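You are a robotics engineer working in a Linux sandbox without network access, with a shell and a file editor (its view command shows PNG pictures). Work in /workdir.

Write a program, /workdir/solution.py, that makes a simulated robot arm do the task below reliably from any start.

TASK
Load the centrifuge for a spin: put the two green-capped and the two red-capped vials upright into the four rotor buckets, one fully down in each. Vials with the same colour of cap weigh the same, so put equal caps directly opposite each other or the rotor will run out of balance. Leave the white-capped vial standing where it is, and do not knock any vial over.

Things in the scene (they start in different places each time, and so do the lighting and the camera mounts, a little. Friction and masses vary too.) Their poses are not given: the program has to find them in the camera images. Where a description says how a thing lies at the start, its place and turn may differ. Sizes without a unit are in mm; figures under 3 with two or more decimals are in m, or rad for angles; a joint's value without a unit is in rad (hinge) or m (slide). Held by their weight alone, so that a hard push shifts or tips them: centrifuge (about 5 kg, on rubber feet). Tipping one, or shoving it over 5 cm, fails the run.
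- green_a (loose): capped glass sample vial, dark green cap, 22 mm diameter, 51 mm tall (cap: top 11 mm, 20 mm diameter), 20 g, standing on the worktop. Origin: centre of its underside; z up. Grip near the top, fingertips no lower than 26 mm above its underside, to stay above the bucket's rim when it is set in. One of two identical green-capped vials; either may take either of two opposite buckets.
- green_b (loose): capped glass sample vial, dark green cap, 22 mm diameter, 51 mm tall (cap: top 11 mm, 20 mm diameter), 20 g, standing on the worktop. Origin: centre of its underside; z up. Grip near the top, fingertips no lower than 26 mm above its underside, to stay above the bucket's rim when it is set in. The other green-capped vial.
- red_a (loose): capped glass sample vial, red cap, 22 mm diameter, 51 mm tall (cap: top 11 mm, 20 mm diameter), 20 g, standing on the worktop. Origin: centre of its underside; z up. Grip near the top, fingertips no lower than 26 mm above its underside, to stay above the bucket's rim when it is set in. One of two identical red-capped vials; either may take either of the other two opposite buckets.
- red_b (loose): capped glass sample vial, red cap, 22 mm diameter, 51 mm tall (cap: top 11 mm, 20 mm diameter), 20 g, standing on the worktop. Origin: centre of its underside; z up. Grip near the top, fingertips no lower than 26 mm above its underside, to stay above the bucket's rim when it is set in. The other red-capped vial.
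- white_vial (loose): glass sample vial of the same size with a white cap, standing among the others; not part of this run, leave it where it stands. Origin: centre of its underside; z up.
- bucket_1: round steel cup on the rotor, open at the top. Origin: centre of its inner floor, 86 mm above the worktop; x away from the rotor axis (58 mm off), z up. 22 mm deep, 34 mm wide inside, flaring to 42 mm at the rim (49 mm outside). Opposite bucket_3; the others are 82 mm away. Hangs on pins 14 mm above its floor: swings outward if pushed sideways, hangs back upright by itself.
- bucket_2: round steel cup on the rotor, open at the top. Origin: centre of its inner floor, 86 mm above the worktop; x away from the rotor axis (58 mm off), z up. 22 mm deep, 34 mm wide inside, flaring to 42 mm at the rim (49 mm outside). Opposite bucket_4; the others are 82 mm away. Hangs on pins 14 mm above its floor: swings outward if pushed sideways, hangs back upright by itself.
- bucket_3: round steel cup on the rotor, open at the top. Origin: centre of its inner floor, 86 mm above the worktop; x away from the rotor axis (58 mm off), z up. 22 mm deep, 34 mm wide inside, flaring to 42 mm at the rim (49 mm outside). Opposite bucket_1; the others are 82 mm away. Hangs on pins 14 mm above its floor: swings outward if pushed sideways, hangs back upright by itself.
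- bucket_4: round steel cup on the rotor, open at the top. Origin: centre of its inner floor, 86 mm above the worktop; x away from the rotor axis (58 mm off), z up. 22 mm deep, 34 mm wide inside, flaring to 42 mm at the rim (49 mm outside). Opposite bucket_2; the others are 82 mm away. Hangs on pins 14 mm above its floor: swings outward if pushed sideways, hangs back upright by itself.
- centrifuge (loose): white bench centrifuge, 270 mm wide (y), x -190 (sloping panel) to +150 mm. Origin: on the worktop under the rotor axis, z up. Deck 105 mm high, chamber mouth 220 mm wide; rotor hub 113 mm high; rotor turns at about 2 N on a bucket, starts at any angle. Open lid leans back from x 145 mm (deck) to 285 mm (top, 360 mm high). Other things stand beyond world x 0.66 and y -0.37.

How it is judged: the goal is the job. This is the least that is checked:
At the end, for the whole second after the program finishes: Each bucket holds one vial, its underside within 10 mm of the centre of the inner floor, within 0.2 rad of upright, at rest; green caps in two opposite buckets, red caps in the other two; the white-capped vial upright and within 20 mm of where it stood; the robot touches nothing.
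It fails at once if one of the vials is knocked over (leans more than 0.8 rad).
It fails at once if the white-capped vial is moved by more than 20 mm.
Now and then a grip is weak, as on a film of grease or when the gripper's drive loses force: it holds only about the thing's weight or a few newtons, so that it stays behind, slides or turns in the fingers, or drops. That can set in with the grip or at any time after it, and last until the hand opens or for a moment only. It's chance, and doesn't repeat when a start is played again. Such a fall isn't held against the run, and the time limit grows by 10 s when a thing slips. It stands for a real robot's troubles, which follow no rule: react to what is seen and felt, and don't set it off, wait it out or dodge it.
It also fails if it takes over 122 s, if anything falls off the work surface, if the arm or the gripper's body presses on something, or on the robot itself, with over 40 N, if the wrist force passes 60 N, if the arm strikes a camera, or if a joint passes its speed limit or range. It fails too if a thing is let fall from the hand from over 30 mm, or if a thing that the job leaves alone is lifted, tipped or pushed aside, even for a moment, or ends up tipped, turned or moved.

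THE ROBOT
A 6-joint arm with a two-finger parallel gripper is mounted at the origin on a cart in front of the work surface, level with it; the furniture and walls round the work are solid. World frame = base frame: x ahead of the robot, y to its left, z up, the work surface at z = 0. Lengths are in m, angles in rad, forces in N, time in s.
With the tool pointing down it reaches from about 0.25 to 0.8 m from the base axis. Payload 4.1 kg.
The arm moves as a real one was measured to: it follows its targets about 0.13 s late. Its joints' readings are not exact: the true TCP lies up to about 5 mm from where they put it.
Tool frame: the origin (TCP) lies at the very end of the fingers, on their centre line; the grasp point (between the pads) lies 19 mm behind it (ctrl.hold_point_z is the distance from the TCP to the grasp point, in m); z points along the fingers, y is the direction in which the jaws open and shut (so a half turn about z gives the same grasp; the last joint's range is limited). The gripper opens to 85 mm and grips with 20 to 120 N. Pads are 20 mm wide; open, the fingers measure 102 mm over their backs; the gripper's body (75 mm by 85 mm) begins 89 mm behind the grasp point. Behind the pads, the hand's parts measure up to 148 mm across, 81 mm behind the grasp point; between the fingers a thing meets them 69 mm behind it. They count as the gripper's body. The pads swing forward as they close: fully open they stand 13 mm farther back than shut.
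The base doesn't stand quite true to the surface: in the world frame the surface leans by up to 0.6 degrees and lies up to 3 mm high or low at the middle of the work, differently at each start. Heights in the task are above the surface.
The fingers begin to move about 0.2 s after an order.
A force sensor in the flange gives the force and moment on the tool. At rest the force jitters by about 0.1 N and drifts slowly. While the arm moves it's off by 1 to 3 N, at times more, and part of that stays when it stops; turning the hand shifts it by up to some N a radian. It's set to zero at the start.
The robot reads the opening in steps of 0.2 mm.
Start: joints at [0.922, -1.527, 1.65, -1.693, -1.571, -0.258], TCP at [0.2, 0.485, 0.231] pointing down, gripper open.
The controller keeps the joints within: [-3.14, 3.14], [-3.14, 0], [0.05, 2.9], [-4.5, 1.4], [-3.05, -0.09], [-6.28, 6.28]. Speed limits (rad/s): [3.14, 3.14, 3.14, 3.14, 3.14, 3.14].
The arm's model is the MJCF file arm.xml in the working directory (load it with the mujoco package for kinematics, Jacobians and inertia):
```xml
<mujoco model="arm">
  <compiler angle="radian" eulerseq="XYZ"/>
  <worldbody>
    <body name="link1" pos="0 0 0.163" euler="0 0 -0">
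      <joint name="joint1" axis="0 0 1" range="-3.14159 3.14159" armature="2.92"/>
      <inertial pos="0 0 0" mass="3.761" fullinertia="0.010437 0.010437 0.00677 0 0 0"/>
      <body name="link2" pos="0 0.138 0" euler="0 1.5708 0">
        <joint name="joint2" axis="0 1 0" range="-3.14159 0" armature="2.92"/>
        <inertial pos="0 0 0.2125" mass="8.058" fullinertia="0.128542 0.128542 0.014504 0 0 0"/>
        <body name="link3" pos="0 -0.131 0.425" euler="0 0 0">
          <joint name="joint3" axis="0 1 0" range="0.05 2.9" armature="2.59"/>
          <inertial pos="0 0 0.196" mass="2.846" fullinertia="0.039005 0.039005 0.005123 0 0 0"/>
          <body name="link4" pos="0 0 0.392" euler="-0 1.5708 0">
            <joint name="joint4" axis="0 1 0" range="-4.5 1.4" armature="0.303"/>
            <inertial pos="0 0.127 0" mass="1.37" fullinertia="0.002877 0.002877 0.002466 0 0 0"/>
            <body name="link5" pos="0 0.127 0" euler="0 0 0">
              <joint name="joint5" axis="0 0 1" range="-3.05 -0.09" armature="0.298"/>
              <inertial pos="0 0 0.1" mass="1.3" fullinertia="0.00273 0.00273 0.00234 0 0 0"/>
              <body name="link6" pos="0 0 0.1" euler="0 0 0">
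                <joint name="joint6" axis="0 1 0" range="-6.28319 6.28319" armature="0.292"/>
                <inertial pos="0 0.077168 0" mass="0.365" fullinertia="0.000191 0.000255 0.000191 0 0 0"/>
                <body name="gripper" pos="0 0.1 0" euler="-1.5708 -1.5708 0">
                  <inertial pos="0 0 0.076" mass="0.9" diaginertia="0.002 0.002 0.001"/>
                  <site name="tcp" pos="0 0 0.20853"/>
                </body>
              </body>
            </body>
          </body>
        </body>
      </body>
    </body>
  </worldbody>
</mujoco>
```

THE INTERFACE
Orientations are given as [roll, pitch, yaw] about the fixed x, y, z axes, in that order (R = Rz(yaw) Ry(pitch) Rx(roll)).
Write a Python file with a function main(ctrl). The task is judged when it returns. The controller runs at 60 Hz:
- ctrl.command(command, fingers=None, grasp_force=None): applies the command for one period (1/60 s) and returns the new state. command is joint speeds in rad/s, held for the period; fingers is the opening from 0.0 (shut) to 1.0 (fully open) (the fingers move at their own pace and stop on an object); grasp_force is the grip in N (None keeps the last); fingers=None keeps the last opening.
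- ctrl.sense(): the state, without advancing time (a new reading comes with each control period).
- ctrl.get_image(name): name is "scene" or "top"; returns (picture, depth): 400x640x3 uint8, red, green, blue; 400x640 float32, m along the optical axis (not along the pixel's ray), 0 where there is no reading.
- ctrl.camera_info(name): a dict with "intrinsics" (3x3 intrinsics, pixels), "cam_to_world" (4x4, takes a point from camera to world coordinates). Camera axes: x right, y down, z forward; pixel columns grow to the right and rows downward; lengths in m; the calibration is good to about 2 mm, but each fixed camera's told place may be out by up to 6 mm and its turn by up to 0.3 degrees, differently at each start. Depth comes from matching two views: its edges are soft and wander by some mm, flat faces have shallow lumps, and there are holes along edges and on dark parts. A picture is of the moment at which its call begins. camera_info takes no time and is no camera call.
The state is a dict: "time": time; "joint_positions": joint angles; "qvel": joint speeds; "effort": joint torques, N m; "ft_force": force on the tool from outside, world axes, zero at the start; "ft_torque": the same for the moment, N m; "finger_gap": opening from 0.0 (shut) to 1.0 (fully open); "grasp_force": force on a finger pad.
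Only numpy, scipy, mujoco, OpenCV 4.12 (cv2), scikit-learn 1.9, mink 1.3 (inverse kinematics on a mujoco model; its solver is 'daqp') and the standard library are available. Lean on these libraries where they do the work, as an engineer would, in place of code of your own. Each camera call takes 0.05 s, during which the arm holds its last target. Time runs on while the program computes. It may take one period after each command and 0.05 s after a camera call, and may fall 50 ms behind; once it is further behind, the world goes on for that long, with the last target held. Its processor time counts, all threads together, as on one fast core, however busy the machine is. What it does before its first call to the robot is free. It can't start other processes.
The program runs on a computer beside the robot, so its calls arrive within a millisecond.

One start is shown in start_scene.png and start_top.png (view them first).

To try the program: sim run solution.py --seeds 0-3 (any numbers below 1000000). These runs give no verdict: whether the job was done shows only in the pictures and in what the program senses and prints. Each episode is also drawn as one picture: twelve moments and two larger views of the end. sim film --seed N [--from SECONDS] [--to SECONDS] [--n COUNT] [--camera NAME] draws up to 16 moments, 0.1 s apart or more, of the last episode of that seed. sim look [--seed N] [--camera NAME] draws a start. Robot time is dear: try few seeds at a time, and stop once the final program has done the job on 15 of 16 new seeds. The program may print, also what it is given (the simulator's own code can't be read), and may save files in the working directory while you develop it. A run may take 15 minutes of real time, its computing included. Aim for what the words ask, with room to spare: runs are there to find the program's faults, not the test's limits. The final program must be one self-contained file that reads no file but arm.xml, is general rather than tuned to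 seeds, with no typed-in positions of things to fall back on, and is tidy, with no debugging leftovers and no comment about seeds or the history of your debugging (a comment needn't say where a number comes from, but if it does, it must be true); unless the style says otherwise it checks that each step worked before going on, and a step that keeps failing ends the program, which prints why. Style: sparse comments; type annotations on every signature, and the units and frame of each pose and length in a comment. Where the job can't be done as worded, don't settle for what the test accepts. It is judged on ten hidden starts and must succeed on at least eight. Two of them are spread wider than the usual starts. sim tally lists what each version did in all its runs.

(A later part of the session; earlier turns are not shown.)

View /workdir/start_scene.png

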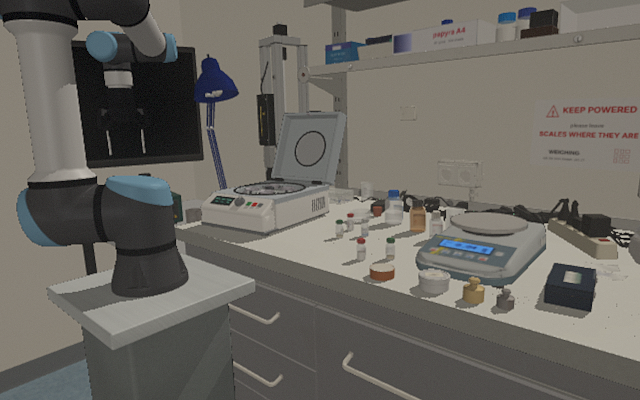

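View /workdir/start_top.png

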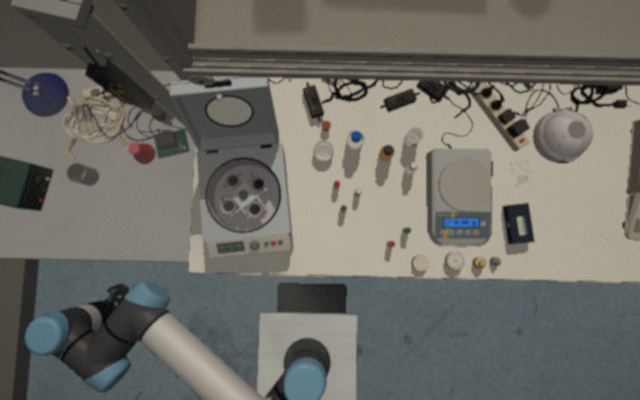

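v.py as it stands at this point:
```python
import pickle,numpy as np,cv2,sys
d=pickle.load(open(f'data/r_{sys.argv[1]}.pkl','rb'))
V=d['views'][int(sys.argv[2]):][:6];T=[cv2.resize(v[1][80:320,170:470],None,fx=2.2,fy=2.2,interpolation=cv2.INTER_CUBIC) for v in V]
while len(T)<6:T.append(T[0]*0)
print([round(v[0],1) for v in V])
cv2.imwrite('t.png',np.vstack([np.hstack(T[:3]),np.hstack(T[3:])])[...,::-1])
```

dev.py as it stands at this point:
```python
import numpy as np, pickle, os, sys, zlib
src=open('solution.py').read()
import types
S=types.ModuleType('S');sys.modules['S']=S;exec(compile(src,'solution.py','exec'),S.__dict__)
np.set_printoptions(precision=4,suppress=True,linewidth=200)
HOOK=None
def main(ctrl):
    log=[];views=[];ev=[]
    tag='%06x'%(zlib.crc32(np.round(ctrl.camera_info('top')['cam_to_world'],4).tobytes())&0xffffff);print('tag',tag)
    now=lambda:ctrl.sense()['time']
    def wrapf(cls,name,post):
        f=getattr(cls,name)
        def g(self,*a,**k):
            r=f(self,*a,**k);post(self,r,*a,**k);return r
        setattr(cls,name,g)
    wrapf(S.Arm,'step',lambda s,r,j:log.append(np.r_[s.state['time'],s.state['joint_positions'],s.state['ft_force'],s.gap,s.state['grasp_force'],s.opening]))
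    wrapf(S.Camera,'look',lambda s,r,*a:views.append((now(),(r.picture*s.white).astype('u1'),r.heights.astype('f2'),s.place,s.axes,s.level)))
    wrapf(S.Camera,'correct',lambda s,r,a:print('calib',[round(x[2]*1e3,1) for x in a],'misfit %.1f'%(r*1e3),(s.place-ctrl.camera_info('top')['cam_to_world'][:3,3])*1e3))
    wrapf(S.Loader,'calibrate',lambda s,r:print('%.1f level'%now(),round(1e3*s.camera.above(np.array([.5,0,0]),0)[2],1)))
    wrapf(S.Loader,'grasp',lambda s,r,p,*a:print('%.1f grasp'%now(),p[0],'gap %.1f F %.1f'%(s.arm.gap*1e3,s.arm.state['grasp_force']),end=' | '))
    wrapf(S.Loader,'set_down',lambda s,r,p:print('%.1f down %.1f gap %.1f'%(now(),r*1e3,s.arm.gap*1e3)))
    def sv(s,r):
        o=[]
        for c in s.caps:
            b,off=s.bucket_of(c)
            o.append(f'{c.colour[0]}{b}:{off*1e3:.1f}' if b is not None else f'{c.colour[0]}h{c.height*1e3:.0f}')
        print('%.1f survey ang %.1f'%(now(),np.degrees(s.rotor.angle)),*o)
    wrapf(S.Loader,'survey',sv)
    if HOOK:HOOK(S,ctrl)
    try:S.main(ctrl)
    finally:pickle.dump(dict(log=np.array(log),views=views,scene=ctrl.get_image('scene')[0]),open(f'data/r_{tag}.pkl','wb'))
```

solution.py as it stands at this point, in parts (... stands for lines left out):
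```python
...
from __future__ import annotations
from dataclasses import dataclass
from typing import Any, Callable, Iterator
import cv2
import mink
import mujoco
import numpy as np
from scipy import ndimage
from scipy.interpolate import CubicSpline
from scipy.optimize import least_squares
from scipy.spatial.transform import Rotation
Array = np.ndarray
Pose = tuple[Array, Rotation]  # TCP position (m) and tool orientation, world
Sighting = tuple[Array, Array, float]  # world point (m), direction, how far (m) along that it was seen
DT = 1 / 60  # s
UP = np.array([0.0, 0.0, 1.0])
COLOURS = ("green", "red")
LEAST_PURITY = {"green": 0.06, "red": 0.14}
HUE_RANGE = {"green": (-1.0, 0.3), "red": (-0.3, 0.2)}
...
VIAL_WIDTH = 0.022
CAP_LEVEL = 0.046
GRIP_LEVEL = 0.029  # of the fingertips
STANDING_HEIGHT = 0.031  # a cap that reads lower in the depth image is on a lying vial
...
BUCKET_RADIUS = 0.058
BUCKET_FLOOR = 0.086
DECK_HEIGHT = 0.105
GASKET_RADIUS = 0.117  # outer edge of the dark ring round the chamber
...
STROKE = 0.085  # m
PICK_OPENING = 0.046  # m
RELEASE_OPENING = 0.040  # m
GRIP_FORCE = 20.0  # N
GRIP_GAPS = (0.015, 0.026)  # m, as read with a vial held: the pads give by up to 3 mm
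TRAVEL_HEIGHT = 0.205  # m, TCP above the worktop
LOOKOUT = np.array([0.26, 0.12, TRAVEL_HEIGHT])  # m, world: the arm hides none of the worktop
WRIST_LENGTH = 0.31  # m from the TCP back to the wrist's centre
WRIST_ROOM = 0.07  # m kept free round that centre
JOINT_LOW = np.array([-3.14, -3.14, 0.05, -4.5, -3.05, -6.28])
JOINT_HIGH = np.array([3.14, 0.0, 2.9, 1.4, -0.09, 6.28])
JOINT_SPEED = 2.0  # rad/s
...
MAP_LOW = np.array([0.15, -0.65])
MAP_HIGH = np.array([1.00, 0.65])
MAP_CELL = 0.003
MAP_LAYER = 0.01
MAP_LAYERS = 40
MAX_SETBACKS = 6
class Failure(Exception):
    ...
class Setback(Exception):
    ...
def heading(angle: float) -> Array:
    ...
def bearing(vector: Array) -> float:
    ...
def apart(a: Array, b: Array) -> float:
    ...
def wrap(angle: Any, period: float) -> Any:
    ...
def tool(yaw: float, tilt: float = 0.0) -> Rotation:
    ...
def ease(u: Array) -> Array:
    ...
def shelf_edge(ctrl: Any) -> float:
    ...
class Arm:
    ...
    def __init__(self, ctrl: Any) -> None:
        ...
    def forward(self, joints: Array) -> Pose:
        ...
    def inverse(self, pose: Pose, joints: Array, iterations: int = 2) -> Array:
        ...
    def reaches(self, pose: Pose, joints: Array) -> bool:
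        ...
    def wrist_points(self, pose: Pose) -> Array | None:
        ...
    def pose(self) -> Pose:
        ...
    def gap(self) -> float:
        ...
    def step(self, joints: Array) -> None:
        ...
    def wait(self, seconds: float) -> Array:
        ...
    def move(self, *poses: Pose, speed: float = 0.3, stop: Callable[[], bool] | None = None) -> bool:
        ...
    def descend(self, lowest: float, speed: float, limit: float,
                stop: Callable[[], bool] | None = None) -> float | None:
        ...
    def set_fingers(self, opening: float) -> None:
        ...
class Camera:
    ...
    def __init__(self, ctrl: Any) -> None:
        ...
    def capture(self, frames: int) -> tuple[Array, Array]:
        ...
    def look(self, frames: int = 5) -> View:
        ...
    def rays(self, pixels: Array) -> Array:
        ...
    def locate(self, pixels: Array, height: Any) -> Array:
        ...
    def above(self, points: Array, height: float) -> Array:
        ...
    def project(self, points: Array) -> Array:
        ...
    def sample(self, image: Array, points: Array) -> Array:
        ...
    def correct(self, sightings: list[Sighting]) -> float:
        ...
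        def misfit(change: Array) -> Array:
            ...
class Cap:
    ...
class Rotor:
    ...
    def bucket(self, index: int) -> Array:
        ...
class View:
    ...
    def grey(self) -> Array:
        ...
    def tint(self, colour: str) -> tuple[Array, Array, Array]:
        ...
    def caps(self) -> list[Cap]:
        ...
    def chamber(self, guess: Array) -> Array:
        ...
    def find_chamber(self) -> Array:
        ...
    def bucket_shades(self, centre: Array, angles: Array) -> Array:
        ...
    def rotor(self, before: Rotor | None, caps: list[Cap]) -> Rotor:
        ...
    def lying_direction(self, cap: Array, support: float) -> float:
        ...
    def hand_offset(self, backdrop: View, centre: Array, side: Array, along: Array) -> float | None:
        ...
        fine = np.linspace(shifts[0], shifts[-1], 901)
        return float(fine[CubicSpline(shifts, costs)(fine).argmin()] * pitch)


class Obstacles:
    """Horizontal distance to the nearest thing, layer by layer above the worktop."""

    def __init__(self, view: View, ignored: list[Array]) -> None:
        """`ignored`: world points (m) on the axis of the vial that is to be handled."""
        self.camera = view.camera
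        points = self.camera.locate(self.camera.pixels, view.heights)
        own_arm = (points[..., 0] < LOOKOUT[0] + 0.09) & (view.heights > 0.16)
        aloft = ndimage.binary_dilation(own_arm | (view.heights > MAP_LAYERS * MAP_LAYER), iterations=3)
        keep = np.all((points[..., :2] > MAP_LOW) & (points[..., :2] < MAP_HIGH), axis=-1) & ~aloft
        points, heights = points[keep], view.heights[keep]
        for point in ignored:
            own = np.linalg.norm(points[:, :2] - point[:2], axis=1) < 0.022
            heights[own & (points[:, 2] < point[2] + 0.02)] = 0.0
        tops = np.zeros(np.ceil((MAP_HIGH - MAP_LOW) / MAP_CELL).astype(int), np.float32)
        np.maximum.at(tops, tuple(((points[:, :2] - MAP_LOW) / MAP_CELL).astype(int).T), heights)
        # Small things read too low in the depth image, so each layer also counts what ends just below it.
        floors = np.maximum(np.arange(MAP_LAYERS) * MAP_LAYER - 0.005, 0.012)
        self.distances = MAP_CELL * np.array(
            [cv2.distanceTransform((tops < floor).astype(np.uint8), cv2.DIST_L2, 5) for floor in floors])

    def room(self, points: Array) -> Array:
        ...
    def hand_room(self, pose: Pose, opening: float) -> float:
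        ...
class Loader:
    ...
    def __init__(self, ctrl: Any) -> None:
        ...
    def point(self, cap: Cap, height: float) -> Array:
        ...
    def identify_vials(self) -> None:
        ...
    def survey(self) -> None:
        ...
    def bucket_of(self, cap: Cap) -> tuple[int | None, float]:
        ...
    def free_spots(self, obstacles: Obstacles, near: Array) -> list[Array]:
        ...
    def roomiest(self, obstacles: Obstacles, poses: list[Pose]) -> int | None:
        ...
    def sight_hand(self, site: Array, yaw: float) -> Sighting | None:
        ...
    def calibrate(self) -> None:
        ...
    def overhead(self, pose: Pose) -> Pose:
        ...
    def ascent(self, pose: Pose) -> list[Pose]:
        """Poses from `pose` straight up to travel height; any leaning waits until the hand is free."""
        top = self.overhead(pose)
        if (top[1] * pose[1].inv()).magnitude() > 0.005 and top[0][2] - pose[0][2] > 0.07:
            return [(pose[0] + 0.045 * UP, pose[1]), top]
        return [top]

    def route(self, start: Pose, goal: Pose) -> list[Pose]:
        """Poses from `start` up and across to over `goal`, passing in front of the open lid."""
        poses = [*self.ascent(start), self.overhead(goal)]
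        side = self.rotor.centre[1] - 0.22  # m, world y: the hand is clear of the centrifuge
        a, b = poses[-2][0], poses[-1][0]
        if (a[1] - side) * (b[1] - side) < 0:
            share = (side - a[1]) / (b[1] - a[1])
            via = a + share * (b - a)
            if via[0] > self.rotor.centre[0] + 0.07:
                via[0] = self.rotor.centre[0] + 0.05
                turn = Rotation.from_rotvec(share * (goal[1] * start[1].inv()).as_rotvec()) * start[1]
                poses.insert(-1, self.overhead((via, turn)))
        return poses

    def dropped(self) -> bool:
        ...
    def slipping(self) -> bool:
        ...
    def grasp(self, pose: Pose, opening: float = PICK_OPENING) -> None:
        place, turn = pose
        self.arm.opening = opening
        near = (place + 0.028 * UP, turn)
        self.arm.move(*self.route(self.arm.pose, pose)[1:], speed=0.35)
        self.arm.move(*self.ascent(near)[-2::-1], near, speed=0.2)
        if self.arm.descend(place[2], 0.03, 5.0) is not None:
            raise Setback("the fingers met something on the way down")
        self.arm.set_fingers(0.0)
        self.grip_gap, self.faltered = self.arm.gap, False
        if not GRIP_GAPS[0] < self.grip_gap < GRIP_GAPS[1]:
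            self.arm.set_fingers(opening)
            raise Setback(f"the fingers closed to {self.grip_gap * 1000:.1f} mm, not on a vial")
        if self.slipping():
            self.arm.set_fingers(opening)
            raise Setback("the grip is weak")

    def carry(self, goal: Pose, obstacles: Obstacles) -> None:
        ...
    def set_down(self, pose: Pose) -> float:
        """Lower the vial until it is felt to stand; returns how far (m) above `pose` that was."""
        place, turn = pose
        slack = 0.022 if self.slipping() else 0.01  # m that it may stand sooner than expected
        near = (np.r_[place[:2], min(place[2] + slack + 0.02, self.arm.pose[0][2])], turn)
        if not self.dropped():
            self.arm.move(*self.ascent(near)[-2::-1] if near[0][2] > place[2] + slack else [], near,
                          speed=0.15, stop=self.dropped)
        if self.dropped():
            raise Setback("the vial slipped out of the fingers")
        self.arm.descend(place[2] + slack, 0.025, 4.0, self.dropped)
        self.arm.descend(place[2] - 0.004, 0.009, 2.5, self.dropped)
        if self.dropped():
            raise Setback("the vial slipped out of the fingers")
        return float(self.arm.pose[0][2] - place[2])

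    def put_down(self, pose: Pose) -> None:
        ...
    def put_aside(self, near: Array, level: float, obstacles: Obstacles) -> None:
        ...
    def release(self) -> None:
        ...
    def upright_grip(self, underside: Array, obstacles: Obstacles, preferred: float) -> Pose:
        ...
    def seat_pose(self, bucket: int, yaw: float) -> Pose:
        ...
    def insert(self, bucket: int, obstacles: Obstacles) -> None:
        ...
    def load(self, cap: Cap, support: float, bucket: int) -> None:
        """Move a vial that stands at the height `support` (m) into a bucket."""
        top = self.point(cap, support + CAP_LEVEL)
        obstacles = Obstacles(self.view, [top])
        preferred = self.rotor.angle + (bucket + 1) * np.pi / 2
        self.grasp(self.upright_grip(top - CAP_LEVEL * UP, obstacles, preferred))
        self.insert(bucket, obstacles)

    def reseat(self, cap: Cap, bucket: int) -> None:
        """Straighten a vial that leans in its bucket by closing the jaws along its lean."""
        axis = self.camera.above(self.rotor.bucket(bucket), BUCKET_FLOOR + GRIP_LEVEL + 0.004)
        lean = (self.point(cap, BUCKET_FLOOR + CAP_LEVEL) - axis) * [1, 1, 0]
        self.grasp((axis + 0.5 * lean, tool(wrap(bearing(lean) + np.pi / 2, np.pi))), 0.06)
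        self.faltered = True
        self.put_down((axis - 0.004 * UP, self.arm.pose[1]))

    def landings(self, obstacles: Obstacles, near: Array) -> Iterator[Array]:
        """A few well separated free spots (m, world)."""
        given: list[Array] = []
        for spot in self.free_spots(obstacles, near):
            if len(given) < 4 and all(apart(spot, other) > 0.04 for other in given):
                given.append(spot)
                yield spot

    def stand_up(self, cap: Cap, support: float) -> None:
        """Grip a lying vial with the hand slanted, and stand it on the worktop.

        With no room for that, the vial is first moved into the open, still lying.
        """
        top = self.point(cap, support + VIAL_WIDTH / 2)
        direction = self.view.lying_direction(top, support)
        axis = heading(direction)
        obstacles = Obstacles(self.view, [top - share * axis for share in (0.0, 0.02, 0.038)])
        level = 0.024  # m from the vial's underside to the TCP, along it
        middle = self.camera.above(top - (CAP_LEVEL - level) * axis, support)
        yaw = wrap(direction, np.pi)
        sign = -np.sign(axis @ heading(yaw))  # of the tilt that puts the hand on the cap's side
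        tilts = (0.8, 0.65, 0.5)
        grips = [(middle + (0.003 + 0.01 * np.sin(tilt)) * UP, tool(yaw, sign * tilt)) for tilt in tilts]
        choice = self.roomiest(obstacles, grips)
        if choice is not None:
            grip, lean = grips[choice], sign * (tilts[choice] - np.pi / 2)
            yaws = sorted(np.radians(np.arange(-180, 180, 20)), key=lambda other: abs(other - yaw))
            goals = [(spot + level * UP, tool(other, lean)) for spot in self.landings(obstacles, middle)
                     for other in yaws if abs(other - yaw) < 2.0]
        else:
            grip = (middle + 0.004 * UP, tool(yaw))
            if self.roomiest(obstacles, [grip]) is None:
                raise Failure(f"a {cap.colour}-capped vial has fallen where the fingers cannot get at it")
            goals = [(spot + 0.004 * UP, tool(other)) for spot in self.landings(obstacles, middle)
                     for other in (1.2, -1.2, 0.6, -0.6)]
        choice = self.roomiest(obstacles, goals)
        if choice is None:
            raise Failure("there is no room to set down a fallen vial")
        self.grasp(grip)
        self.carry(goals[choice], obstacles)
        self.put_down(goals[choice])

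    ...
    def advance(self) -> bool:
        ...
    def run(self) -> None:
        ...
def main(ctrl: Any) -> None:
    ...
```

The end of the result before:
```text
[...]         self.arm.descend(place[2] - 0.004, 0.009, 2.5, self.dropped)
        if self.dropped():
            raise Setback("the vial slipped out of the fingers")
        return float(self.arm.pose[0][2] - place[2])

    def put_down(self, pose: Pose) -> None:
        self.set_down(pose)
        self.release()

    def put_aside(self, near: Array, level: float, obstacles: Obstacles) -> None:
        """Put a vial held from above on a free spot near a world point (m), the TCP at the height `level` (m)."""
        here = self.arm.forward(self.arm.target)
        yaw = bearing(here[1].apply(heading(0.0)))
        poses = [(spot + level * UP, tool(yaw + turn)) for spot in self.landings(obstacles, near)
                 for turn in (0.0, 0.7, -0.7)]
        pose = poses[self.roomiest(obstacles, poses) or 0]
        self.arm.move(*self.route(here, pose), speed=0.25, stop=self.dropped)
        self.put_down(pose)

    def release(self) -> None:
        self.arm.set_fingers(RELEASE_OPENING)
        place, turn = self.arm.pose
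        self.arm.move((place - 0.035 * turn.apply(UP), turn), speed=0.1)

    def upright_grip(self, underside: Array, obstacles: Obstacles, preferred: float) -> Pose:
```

```bash
cd /workdir; python - <<'E'
s=open('solution.py').read()
def rep(a,b):
    global s
    assert s.count(a)==1,a
    s=s.replace(a,b)
def between(a,b,new):
    global s
    i=s.index(a);j=s.index(b,i);s=s[:i]+new+s[j:]
between("        near = (np.r_[place[:2], min(","        self.arm.descend(place[2] + slack",'''        near = np.r_[place[:2], min(place[2] + slack + 0.02, self.arm.pose[0][2])]
        self.arm.move(*self.descent((near, turn)), speed=0.15, stop=self.dropped)
''')
rep("""        near = (place + 0.028 * UP, turn)
""","")
rep("self.arm.move(*self.ascent(near)[-2::-1], near, speed=0.2)","self.arm.move(*self.descent((place + 0.028 * UP, turn)), speed=0.2)")
rep("    def route(",'''    def descent(self, pose: Pose) -> list[Pose]:
        """Poses from where the hand is, over `pose`, down to it."""
        return [via for via in self.ascent(pose)[:-1] if via[0][2] < self.arm.pose[0][2]] + [pose]

    def route(''')
between("    def reseat(","    def landings(",'''    def reseat(self, cap: Cap, bucket: int) -> None:
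        """Straighten a vial that leans in its bucket by closing the jaws along its lean."""
        axis = self.camera.above(self.rotor.bucket(bucket), BUCKET_FLOOR + GRIP_LEVEL + 0.003)
        lean = self.point(cap, BUCKET_FLOOR + CAP_LEVEL) - axis
        self.grasp((axis, tool(wrap(bearing(lean) + np.pi / 2, np.pi))), STROKE)
        self.release()

''')
open('solution.py','w').write(s)
s=open('dev.py').read()
s=s.replace("    finally:","    finally:\n      L=np.array(log);w=(L[:,12]==0)&(L[:,10]>.015)&(L[:,10]<.023)&(L[:,11]<10);w&=np.roll(L[:,11],1)>=10;print('weak at',L[w,0])\n      ")
s=s.replace("lambda s,r,*a:views","lambda s,r,*a:views")
open('dev.py','w').write(s)
E
cat > exp3.py <<'E'
exec(open('dev.py').read())
def HOOK(S,ctrl):
    st={'n':0,'t':0,'done':set()}
    g=S.Loader.grasp
    def grasp(s,*a):
        g(s,*a);st['n']+=1;st['t']=s.arm.state['time']
    S.Loader.grasp=grasp
    step=S.Arm.step
    def stp(a,j):
        dt=a.state['time']-st['t']
        if st['n']==2 and dt>1.25 and 2 not in st['done']:
            st['done'].add(2);print('DROP at',a.pose[0]);st['until']=a.state['time']+.15
        o=a.opening
        if a.state['time']<st.get('until',0):a.opening=.026
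        step(a,j);a.opening=o
        if st['n']==1 and 1.6<dt<2.0: a.state=dict(a.state,grasp_force=2.)
    S.Arm.step=stp
E
sim run exp3.py --seeds 6,8
```

```text
seed 6: ran (67.69 s, 0.39 s of it while the program computed)
  peaks (forces smoothed over 0.04 s; joint_speed as a share of its limit): {'wrist_N': 5.77, 'joint_speed': 0.62}
  printed:
    tag 2eb24b
    calib [0.2, 1.0, -0.4, 1.5] misfit 0.3 [-0.7448  1.1758  1.0802]
    12.3 level 4.9
    14.5 survey ang -6.2 gh41 gh41 rh40 rh42
    18.3 grasp [ 0.4783 -0.0622  0.0339] gap 19.3 F 21.9 | 25.2 down 2.1 gap 19.3
    28.1 survey ang -6.2 g1:0.2 gh41 rh40 rh40
    31.8 grasp [ 0.4149 -0.0813  0.0341] gap 19.5 F 22.1 | DROP at [ 0.4448 -0.0514  0.2093]
    34.4 s: the vial slipped out of the fingers
    36.1 survey ang -6.2 g1:0.2 rh41 rh41
    40.7 grasp [ 0.5469 -0.1756  0.0337] gap 19.3 F 21.8 | 46.2 down 1.6 gap 19.3
    49.1 survey ang -6.2 g1:0.2 r2:1.0 rh40
    54.0 grasp [ 0.4102 -0.231   0.034 ] gap 19.5 F 22.2 | 59.9 down 1.9 gap 19.5
    62.9 survey ang -6.2 g1:0.2 r0:0.5 r2:1.0
    62.6 s: a vial is not to be seen
    63.7 survey ang -6.2 g1:0.1 r0:0.5 r2:0.9
    63.5 s: a vial is not to be seen
    64.6 survey ang -6.2 g1:0.3 r0:0.6 r2:1.0
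    64.4 s: a vial is not to be seen
    65.5 survey ang -6.2 g1:0.2 r0:0.5 r2:0.9
    65.2 s: a vial is not to be seen
    66.3 survey ang -6.2 g1:0.2 r2:1.0 r0:0.6
    66.1 s: a vial is not to be seen
    Stopped: too many setbacks, the last: a vial is not to be seen
    weak at [33.3]
seed 8: ran (79.35 s, 0.62 s of it while the program computed)
  peaks (forces smoothed over 0.04 s; joint_speed as a share of its limit): {'wrist_N': 8.82, 'joint_speed': 0.63}
  printed:
    tag a43c69
    calib [1.1, 1.5, 0.9, 0.7] misfit 0.1 [0.0808 1.3077 1.4008]
    12.8 level 2.0
    14.9 survey ang -18.0 gh43 gh41 rh45 rh42
    18.9 grasp [ 0.5016 -0.1635  0.0309] gap 19.3 F 22.1 | 26.6 down 0.7 gap 19.3
    27.5 s: the grip faltered
    29.6 survey ang -18.0 gh42 gh40 rh42 rh38
    33.4 grasp [ 0.5395 -0.0297  0.0308] gap 19.3 F 22.0 | DROP at [0.5402 0.0042 0.2059]
    36.0 s: the vial slipped out of the fingers
    37.7 survey ang -18.0 gh41 gh43 rh42 rh120
    41.8 grasp [ 0.4971 -0.2422  0.0309] gap 19.5 F 22.1 | 48.0 down 1.0 gap 19.5
    50.8 survey ang -18.0 g1:0.7 gh43 rh43 rh119
    54.9 grasp [ 0.4262 -0.2479  0.0311] gap 19.5 F 22.0 | 60.7 down 1.0 gap 19.5
    63.4 survey ang -18.0 g3:0.7 g1:0.7 rh43 rh119
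    68.5 grasp [ 0.3292 -0.3677  0.0314] gap 19.5 F 22.1 | 75.2 down 0.7 gap 19.5
    77.9 survey ang -18.0 g3:0.7 g1:0.7 r2:1.0 rh118
    Stopped: a red-capped vial has fallen where the fingers cannot get at it
    weak at [34.9]
seed 6 drawn, picture: /workdir/pics/film_21_6.png
seed 8 drawn, picture: /workdir/pics/film_21_8.png
2 run
```

```bash
cd /workdir; sim film --seed 6 --from 33 --to 36.2 --n 12 --camera top; sim film --seed 8 --from 34.6 --to 36.8 --n 12 --camera top; python v.py a43c69 7; sim tally
```

View /workdir/pics/film_21_6.png

View /workdir/t.png

```text
picture: /workdir/pics/part_0_6.png
picture: /workdir/pics/part_1_8.png
[37.7, 50.8, 63.4, 77.9]
version 1, cap.py: 6 runs, on seeds 0-5; peak wrist force 0 N, highest fall 0 mm, largest shift of a thing to be left alone 0 mm
version 2, exp1.py: 1 runs, on seeds 1; peak wrist force 54 N, highest fall 0 mm, largest shift of a thing to be left alone 0 mm
version 3, exp1.py: 1 runs, on seeds 1; peak wrist force 8 N, highest fall 0 mm, largest shift of a thing to be left alone 0 mm
version 4, dev.py: 10 runs, on seeds 0-7; peak wrist force 10 N, highest fall 3 mm, largest shift of a thing to be left alone 0 mm
version 5, exp2.py: 1 runs, on seeds 2; peak wrist force 10 N, highest fall 0 mm, largest shift of a thing to be left alone 0 mm
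version 6, exp3.py: 2 runs, on seeds 6,8; peak wrist force 9 N, highest fall 51 mm, largest shift of a thing to be left alone 0 mm
The program as it stands hasn't run.
```

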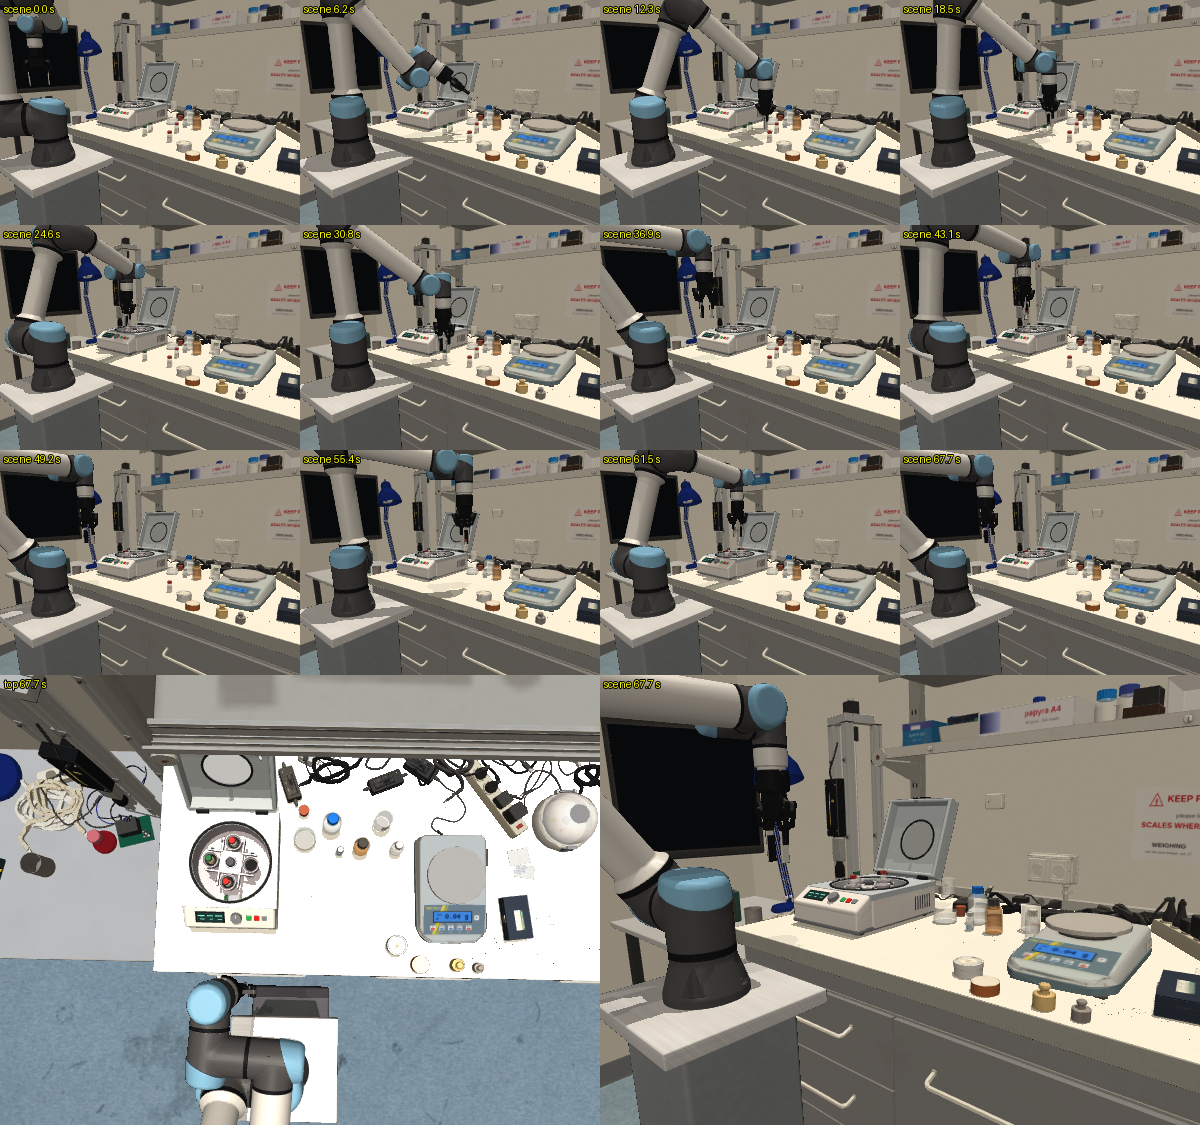

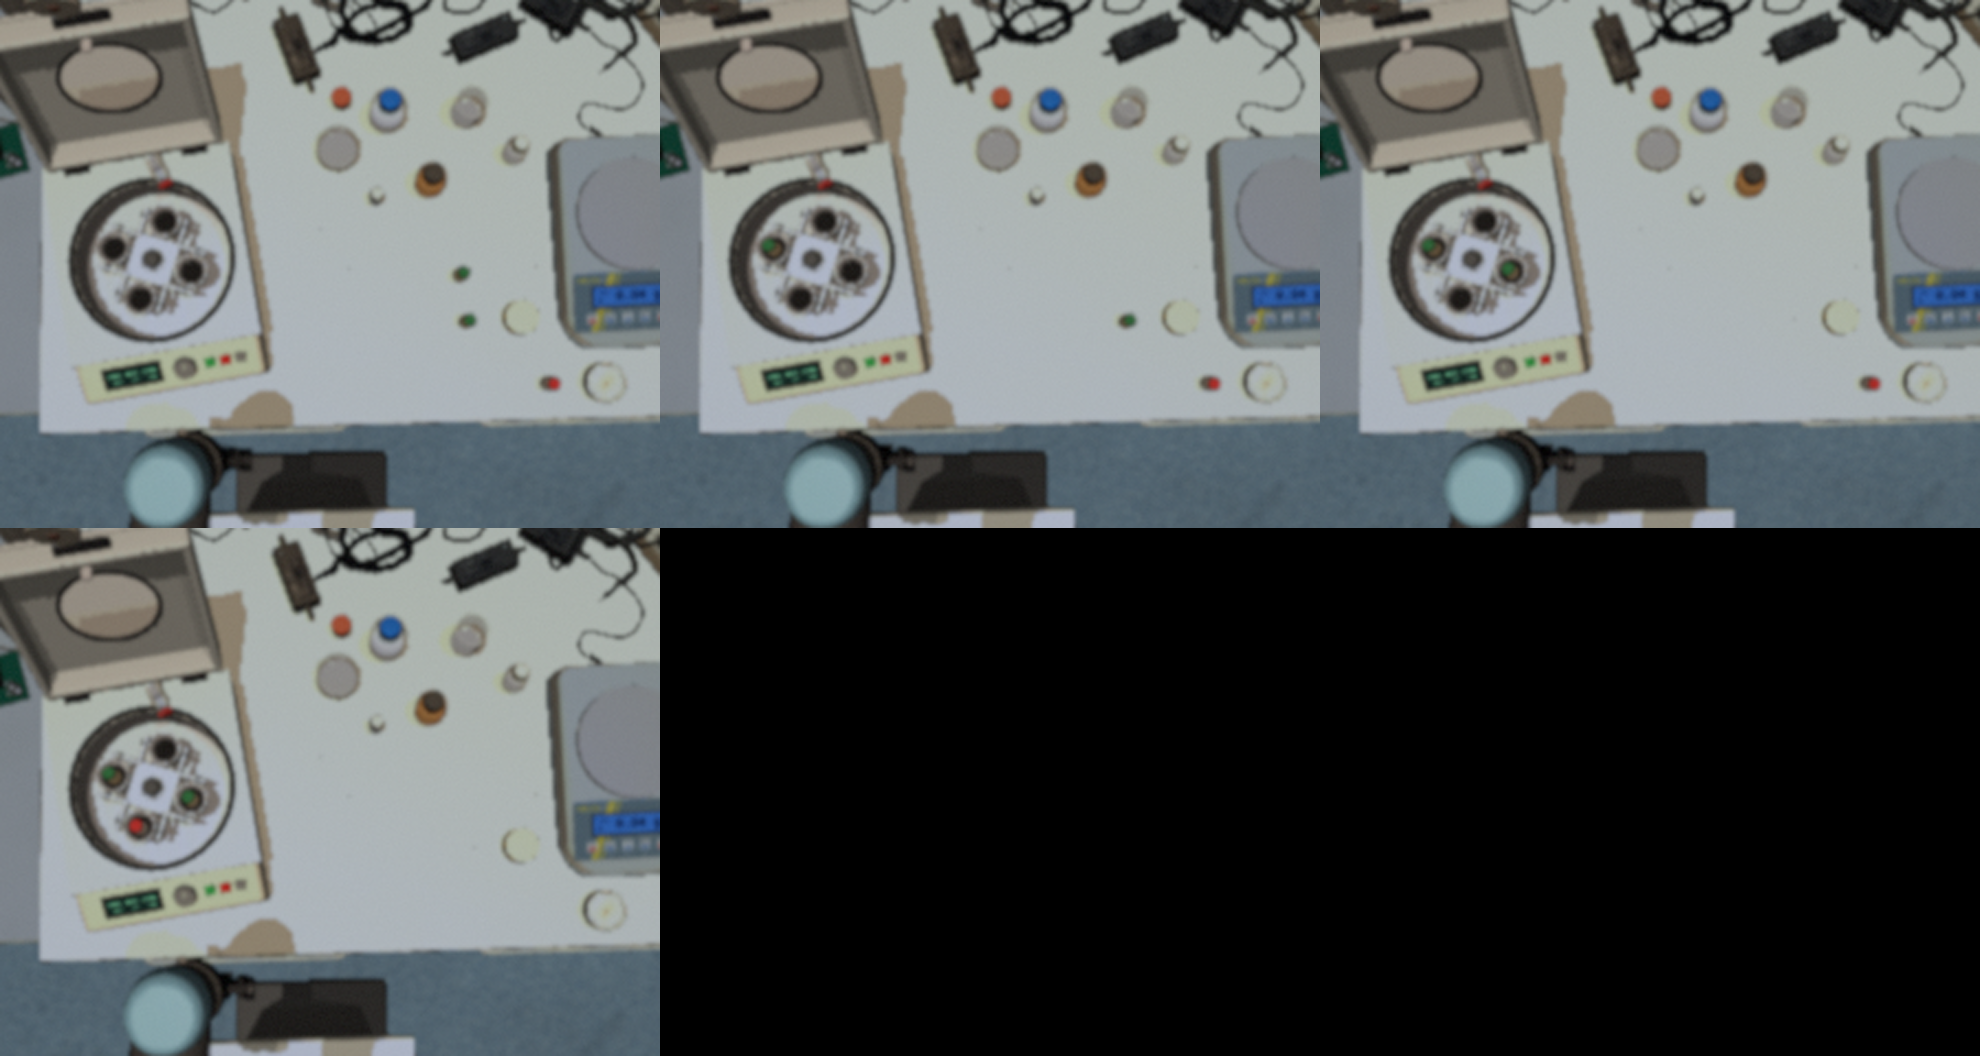

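```bash
cd /workdir; python - <<'E'
s=open('solution.py').read()
def rep(a,b):
    global s
    assert s.count(a)==1,a
    s=s.replace(a,b)
rep('''ignored: list[Array]) -> None:
        """`ignored`: world points (m) on the axis of the vial that is to be handled."""''','''ignored: list[Array], support: float = 0.0) -> None:
        """`ignored`: world points (m) along the vial to be handled; `support`: height (m) it rests at."""''')
rep("- 0.005, 0.012)","- 0.005, support + 0.012)")
rep("""        obstacles = Obstacles(self.view, [top - share * axis for share in (0.0, 0.02, 0.038)])
""","""        body = [top - length * axis for length in (0.0, 0.02, 0.038)]
        obstacles = Obstacles(self.view, body)
        around = Obstacles(self.view, body, support) if support else obstacles
""")
rep("choice = self.roomiest(obstacles, grips)","choice = self.roomiest(around, grips)")
rep("if self.roomiest(obstacles, [grip]) is None","if self.roomiest(around, [grip]) is None")
open('solution.py','w').write(s)
E
cat > exp3.py <<'E'
exec(open('dev.py').read())
def HOOK(S,ctrl):
    from scipy.spatial.transform import Rotation as R
    ins=S.Loader.insert;st={'n':0}
    rng=np.random.default_rng(int(abs(ctrl.camera_info('top')['cam_to_world'][0,3])*1e6))
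    def insert(s,b,o):
        st['n']+=1
        if st['n']!=1:return ins(s,b,o)
        p,r=s.arm.pose;spot=s.free_spots(o,p)[0];yaw=rng.uniform(-1.5,1.5);t=rng.choice([-.7,.7])
        g=(spot+.05*S.UP,S.tool(yaw,t));print('DROP',spot,'cap dir',np.degrees(yaw+(np.pi if t>0 else 0)))
        s.arm.move(*s.route((p,r),g));s.arm.move(g);s.release();raise S.Setback('test drop')
    S.Loader.insert=insert
    ld=S.View.lying_direction
    def l(v,c,su):
        r=ld(v,c,su);print('lying',c,np.degrees(r));return r
    S.View.lying_direction=l
E
sim run exp3.py --seeds 8-11
```

```text
seed 8: ran (108.28 s, 0.8 s of it while the program computed)
  peaks (forces smoothed over 0.04 s; joint_speed as a share of its limit): {'wrist_N': 7.25, 'joint_speed': 0.63}
  printed:
    tag a43c69
    calib [1.0, 1.5, 0.8, 0.6] misfit 0.1 [0.0916 1.2669 1.4828]
    12.8 level 2.1
    14.9 survey ang -18.0 gh40 gh44 rh46 rh44
    18.9 grasp [ 0.5016 -0.1635  0.031 ] gap 19.3 F 22.0 | DROP [ 0.42   -0.15    0.0022] cap dir 175.64666971718663
    22.1 s: test drop
    24.3 survey ang -18.0 gh42 gh40 rh42 rh19
    28.4 grasp [ 0.4971 -0.2422  0.031 ] gap 19.5 F 22.0 | 34.6 down 1.0 gap 19.5
    37.4 survey ang -18.0 g1:0.6 gh43 rh42 rh17
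    41.4 grasp [ 0.4262 -0.2479  0.0312] gap 19.5 F 22.0 | 47.3 down 1.0 gap 19.5
    50.0 survey ang -18.0 g3:0.7 g1:0.5 rh44 rh17
    55.1 grasp [ 0.3292 -0.3677  0.0314] gap 19.5 F 22.1 | 61.8 down 0.6 gap 19.5
    64.5 survey ang -18.0 g1:0.6 g3:0.6 r2:1.0 rh19
    lying [ 0.3882 -0.1352  0.0133] 168.0
    68.4 grasp [ 0.4097 -0.1398  0.0063] gap 20.6 F 21.8 | 74.7 down 3.3 gap 19.7
    78.8 survey ang -18.0 g3:0.7 g1:0.5 r2:1.1 rh14
    lying [ 0.3822 -0.2401  0.0133] 252.0
    84.4 grasp [ 0.389  -0.2191  0.0125] gap 19.9 F 21.9 | 90.5 down 1.8 gap 19.9
    93.7 survey ang -18.0 g1:0.6 g3:0.7 r2:1.0 rh42
    98.3 grasp [ 0.4797 -0.2187  0.031 ] gap 19.5 F 22.2 | 104.2 down 1.3 gap 19.5
    106.9 survey ang -18.0 g3:0.7 g1:0.6 r2:1.1 r0:0.9
    Done: four vials seated, equal caps opposite each other.
    weak at [19.1417 71.375 ]
seed 9: ran (66.43 s, 0.5 s of it while the program computed)
  peaks (forces smoothed over 0.04 s; joint_speed as a share of its limit): {'wrist_N': 7.93, 'joint_speed': 0.62}
  printed:
    tag 65d058
    calib [2.7, -6.2, -7.9, 1.2] misfit 0.2 [-7.3748 -3.2484  1.3825]
    12.4 level 1.4
    14.7 survey ang 38.0 gh43 gh40 rh37 rh40
    18.8 grasp [ 0.518  -0.0157  0.0304] gap 19.5 F 22.1 | DROP [ 0.43   -0.07    0.0018] cap dir 16.06180781249379
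    22.0 s: test drop
    24.0 survey ang 38.0 gh42 rh40 rh41
    27.9 grasp [ 0.5226 -0.0939  0.0307] gap 19.3 F 21.8 | 33.3 down 1.8 gap 19.3
    36.0 survey ang 38.0 gh41 r1:1.3 rh43
    40.0 grasp [ 0.4728 -0.199   0.0313] gap 19.5 F 22.1 | 45.9 down 1.9 gap 19.5
    48.8 survey ang 38.0 g0:1.5 r1:1.3 rh43
    52.9 grasp [ 0.4598 -0.2675  0.0316] gap 19.5 F 22.2 | 58.8 down 1.5 gap 19.5
    61.6 survey ang 38.0 g0:1.5 r3:1.2 r1:1.3
    61.4 s: a vial is not to be seen
    62.5 survey ang 38.0 g0:1.5 r1:1.3 r3:1.3
    62.2 s: a vial is not to be seen
    63.4 survey ang 38.0 g0:1.5 r3:1.3 r1:1.4
    63.1 s: a vial is not to be seen
    64.2 survey ang 38.0 g0:1.6 r3:1.3 r1:1.4
    64.0 s: a vial is not to be seen
    65.1 survey ang 38.0 g0:1.5 r3:1.3 r1:1.3
    64.8 s: a vial is not to be seen
    Stopped: too many setbacks, the last: a vial is not to be seen
    weak at []
seed 10: ran (68.99 s, 0.49 s of it while the program computed)
  peaks (forces smoothed over 0.04 s; joint_speed as a share of its limit): {'wrist_N': 9.89, 'joint_speed': 0.63}
  printed:
    tag 66f2d7
    calib [-1.2, -2.3, -2.9, -2.3] misfit 0.2 [-1.0035 -2.8843  2.5271]
    12.3 level 4.3
    14.5 survey ang -9.8 gh38 gh43 rh42 rh37
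    18.3 grasp [ 0.4506 -0.0728  0.0331] gap 19.3 F 22.0 | DROP [ 0.4    -0.14    0.0039] cap dir 182.79246727425377
    21.3 s: test drop
    23.8 survey ang -9.8 gh39 rh41 rh37
    27.9 grasp [ 0.6239 -0.1793  0.0313] gap 19.5 F 22.4 | 33.7 down 0.0 gap 19.5
    36.5 survey ang -9.8 g1:0.6 rh41 rh37
    41.1 grasp [ 0.5117 -0.1971  0.0319] gap 19.5 F 22.1 | 46.8 down 0.2 gap 19.5
    49.7 survey ang -9.8 g1:0.7 r2:1.6 rh43
    54.9 grasp [ 0.3097 -0.294   0.0325] gap 19.5 F 22.2 | 61.2 down 1.3 gap 19.5
    64.2 survey ang -9.8 g1:0.7 r0:1.8 r2:1.6
    63.9 s: a vial is not to be seen
    65.0 survey ang -9.8 g1:0.6 r0:1.8 r2:1.6
    64.8 s: a vial is not to be seen
    65.9 survey ang -9.8 g1:0.7 r0:1.8 r2:1.6
    65.7 s: a vial is not to be seen
    66.8 survey ang -9.8 g1:0.6 r0:1.8 r2:1.6
    66.5 s: a vial is not to be seen
    67.6 survey ang -9.8 g1:0.7 r0:1.8 r2:1.6
    67.4 s: a vial is not to be seen
    Stopped: too many setbacks, the last: a vial is not to be seen
    weak at []
seed 11: ran (71.49 s, 0.49 s of it while the program computed)
  peaks (forces smoothed over 0.04 s; joint_speed as a share of its limit): {'wrist_N': 5.66, 'joint_speed': 0.63}
  printed:
    tag b52c2a
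    calib [-5.0, 3.8, 4.3, -3.8] misfit 0.1 [ 6.6168 -0.1587  0.4638]
    13.2 level 0.2
    15.5 survey ang 22.8 gh44 gh42 rh44 rh41
    19.5 grasp [ 0.4772 -0.1894  0.03  ] gap 19.3 F 21.6 | DROP [ 0.48   -0.29    0.0014] cap dir 250.43385556160194
    23.3 s: test drop
    27.1 survey ang 22.8 gh42 gh19 rh42 rh43
    31.1 grasp [ 0.3634 -0.2325  0.0298] gap 19.3 F 21.7 | 37.3 down 2.3 gap 19.3
    40.0 survey ang 22.8 gh43 gh21 r1:0.9 rh43
    44.1 grasp [ 0.4041 -0.321   0.0303] gap 19.3 F 21.7 | 50.3 down 1.6 gap 19.2
    52.9 survey ang 22.8 gh40 r1:0.9 r3:0.9
    57.2 grasp [ 0.5471 -0.3362  0.0308] gap 19.3 F 22.0 | 63.6 down 1.2 gap 19.3
    66.7 survey ang 22.8 g0:3.3 r1:0.9 r3:0.9
    66.4 s: a vial is not to be seen
    67.5 survey ang 22.8 g0:3.4 r3:1.0 r1:1.0
    67.3 s: a vial is not to be seen
    68.4 survey ang 22.8 g0:3.3 r3:0.8 r1:0.9
    68.2 s: a vial is not to be seen
    69.3 survey ang 22.8 g0:3.3 r1:1.0 r3:0.9
    69.0 s: a vial is not to be seen
    70.1 survey ang 22.8 g0:3.2 r3:0.8 r1:0.9
    69.9 s: a vial is not to be seen
    Stopped: too many setbacks, the last: a vial is not to be seen
    weak at []
seed 8 drawn, picture: /workdir/pics/film_25_8.png
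seed 9 drawn, picture: /workdir/pics/film_25_9.png
seed 10 drawn, picture: /workdir/pics/film_25_10.png
seed 11 drawn, picture: /workdir/pics/film_25_11.png
4 run
```

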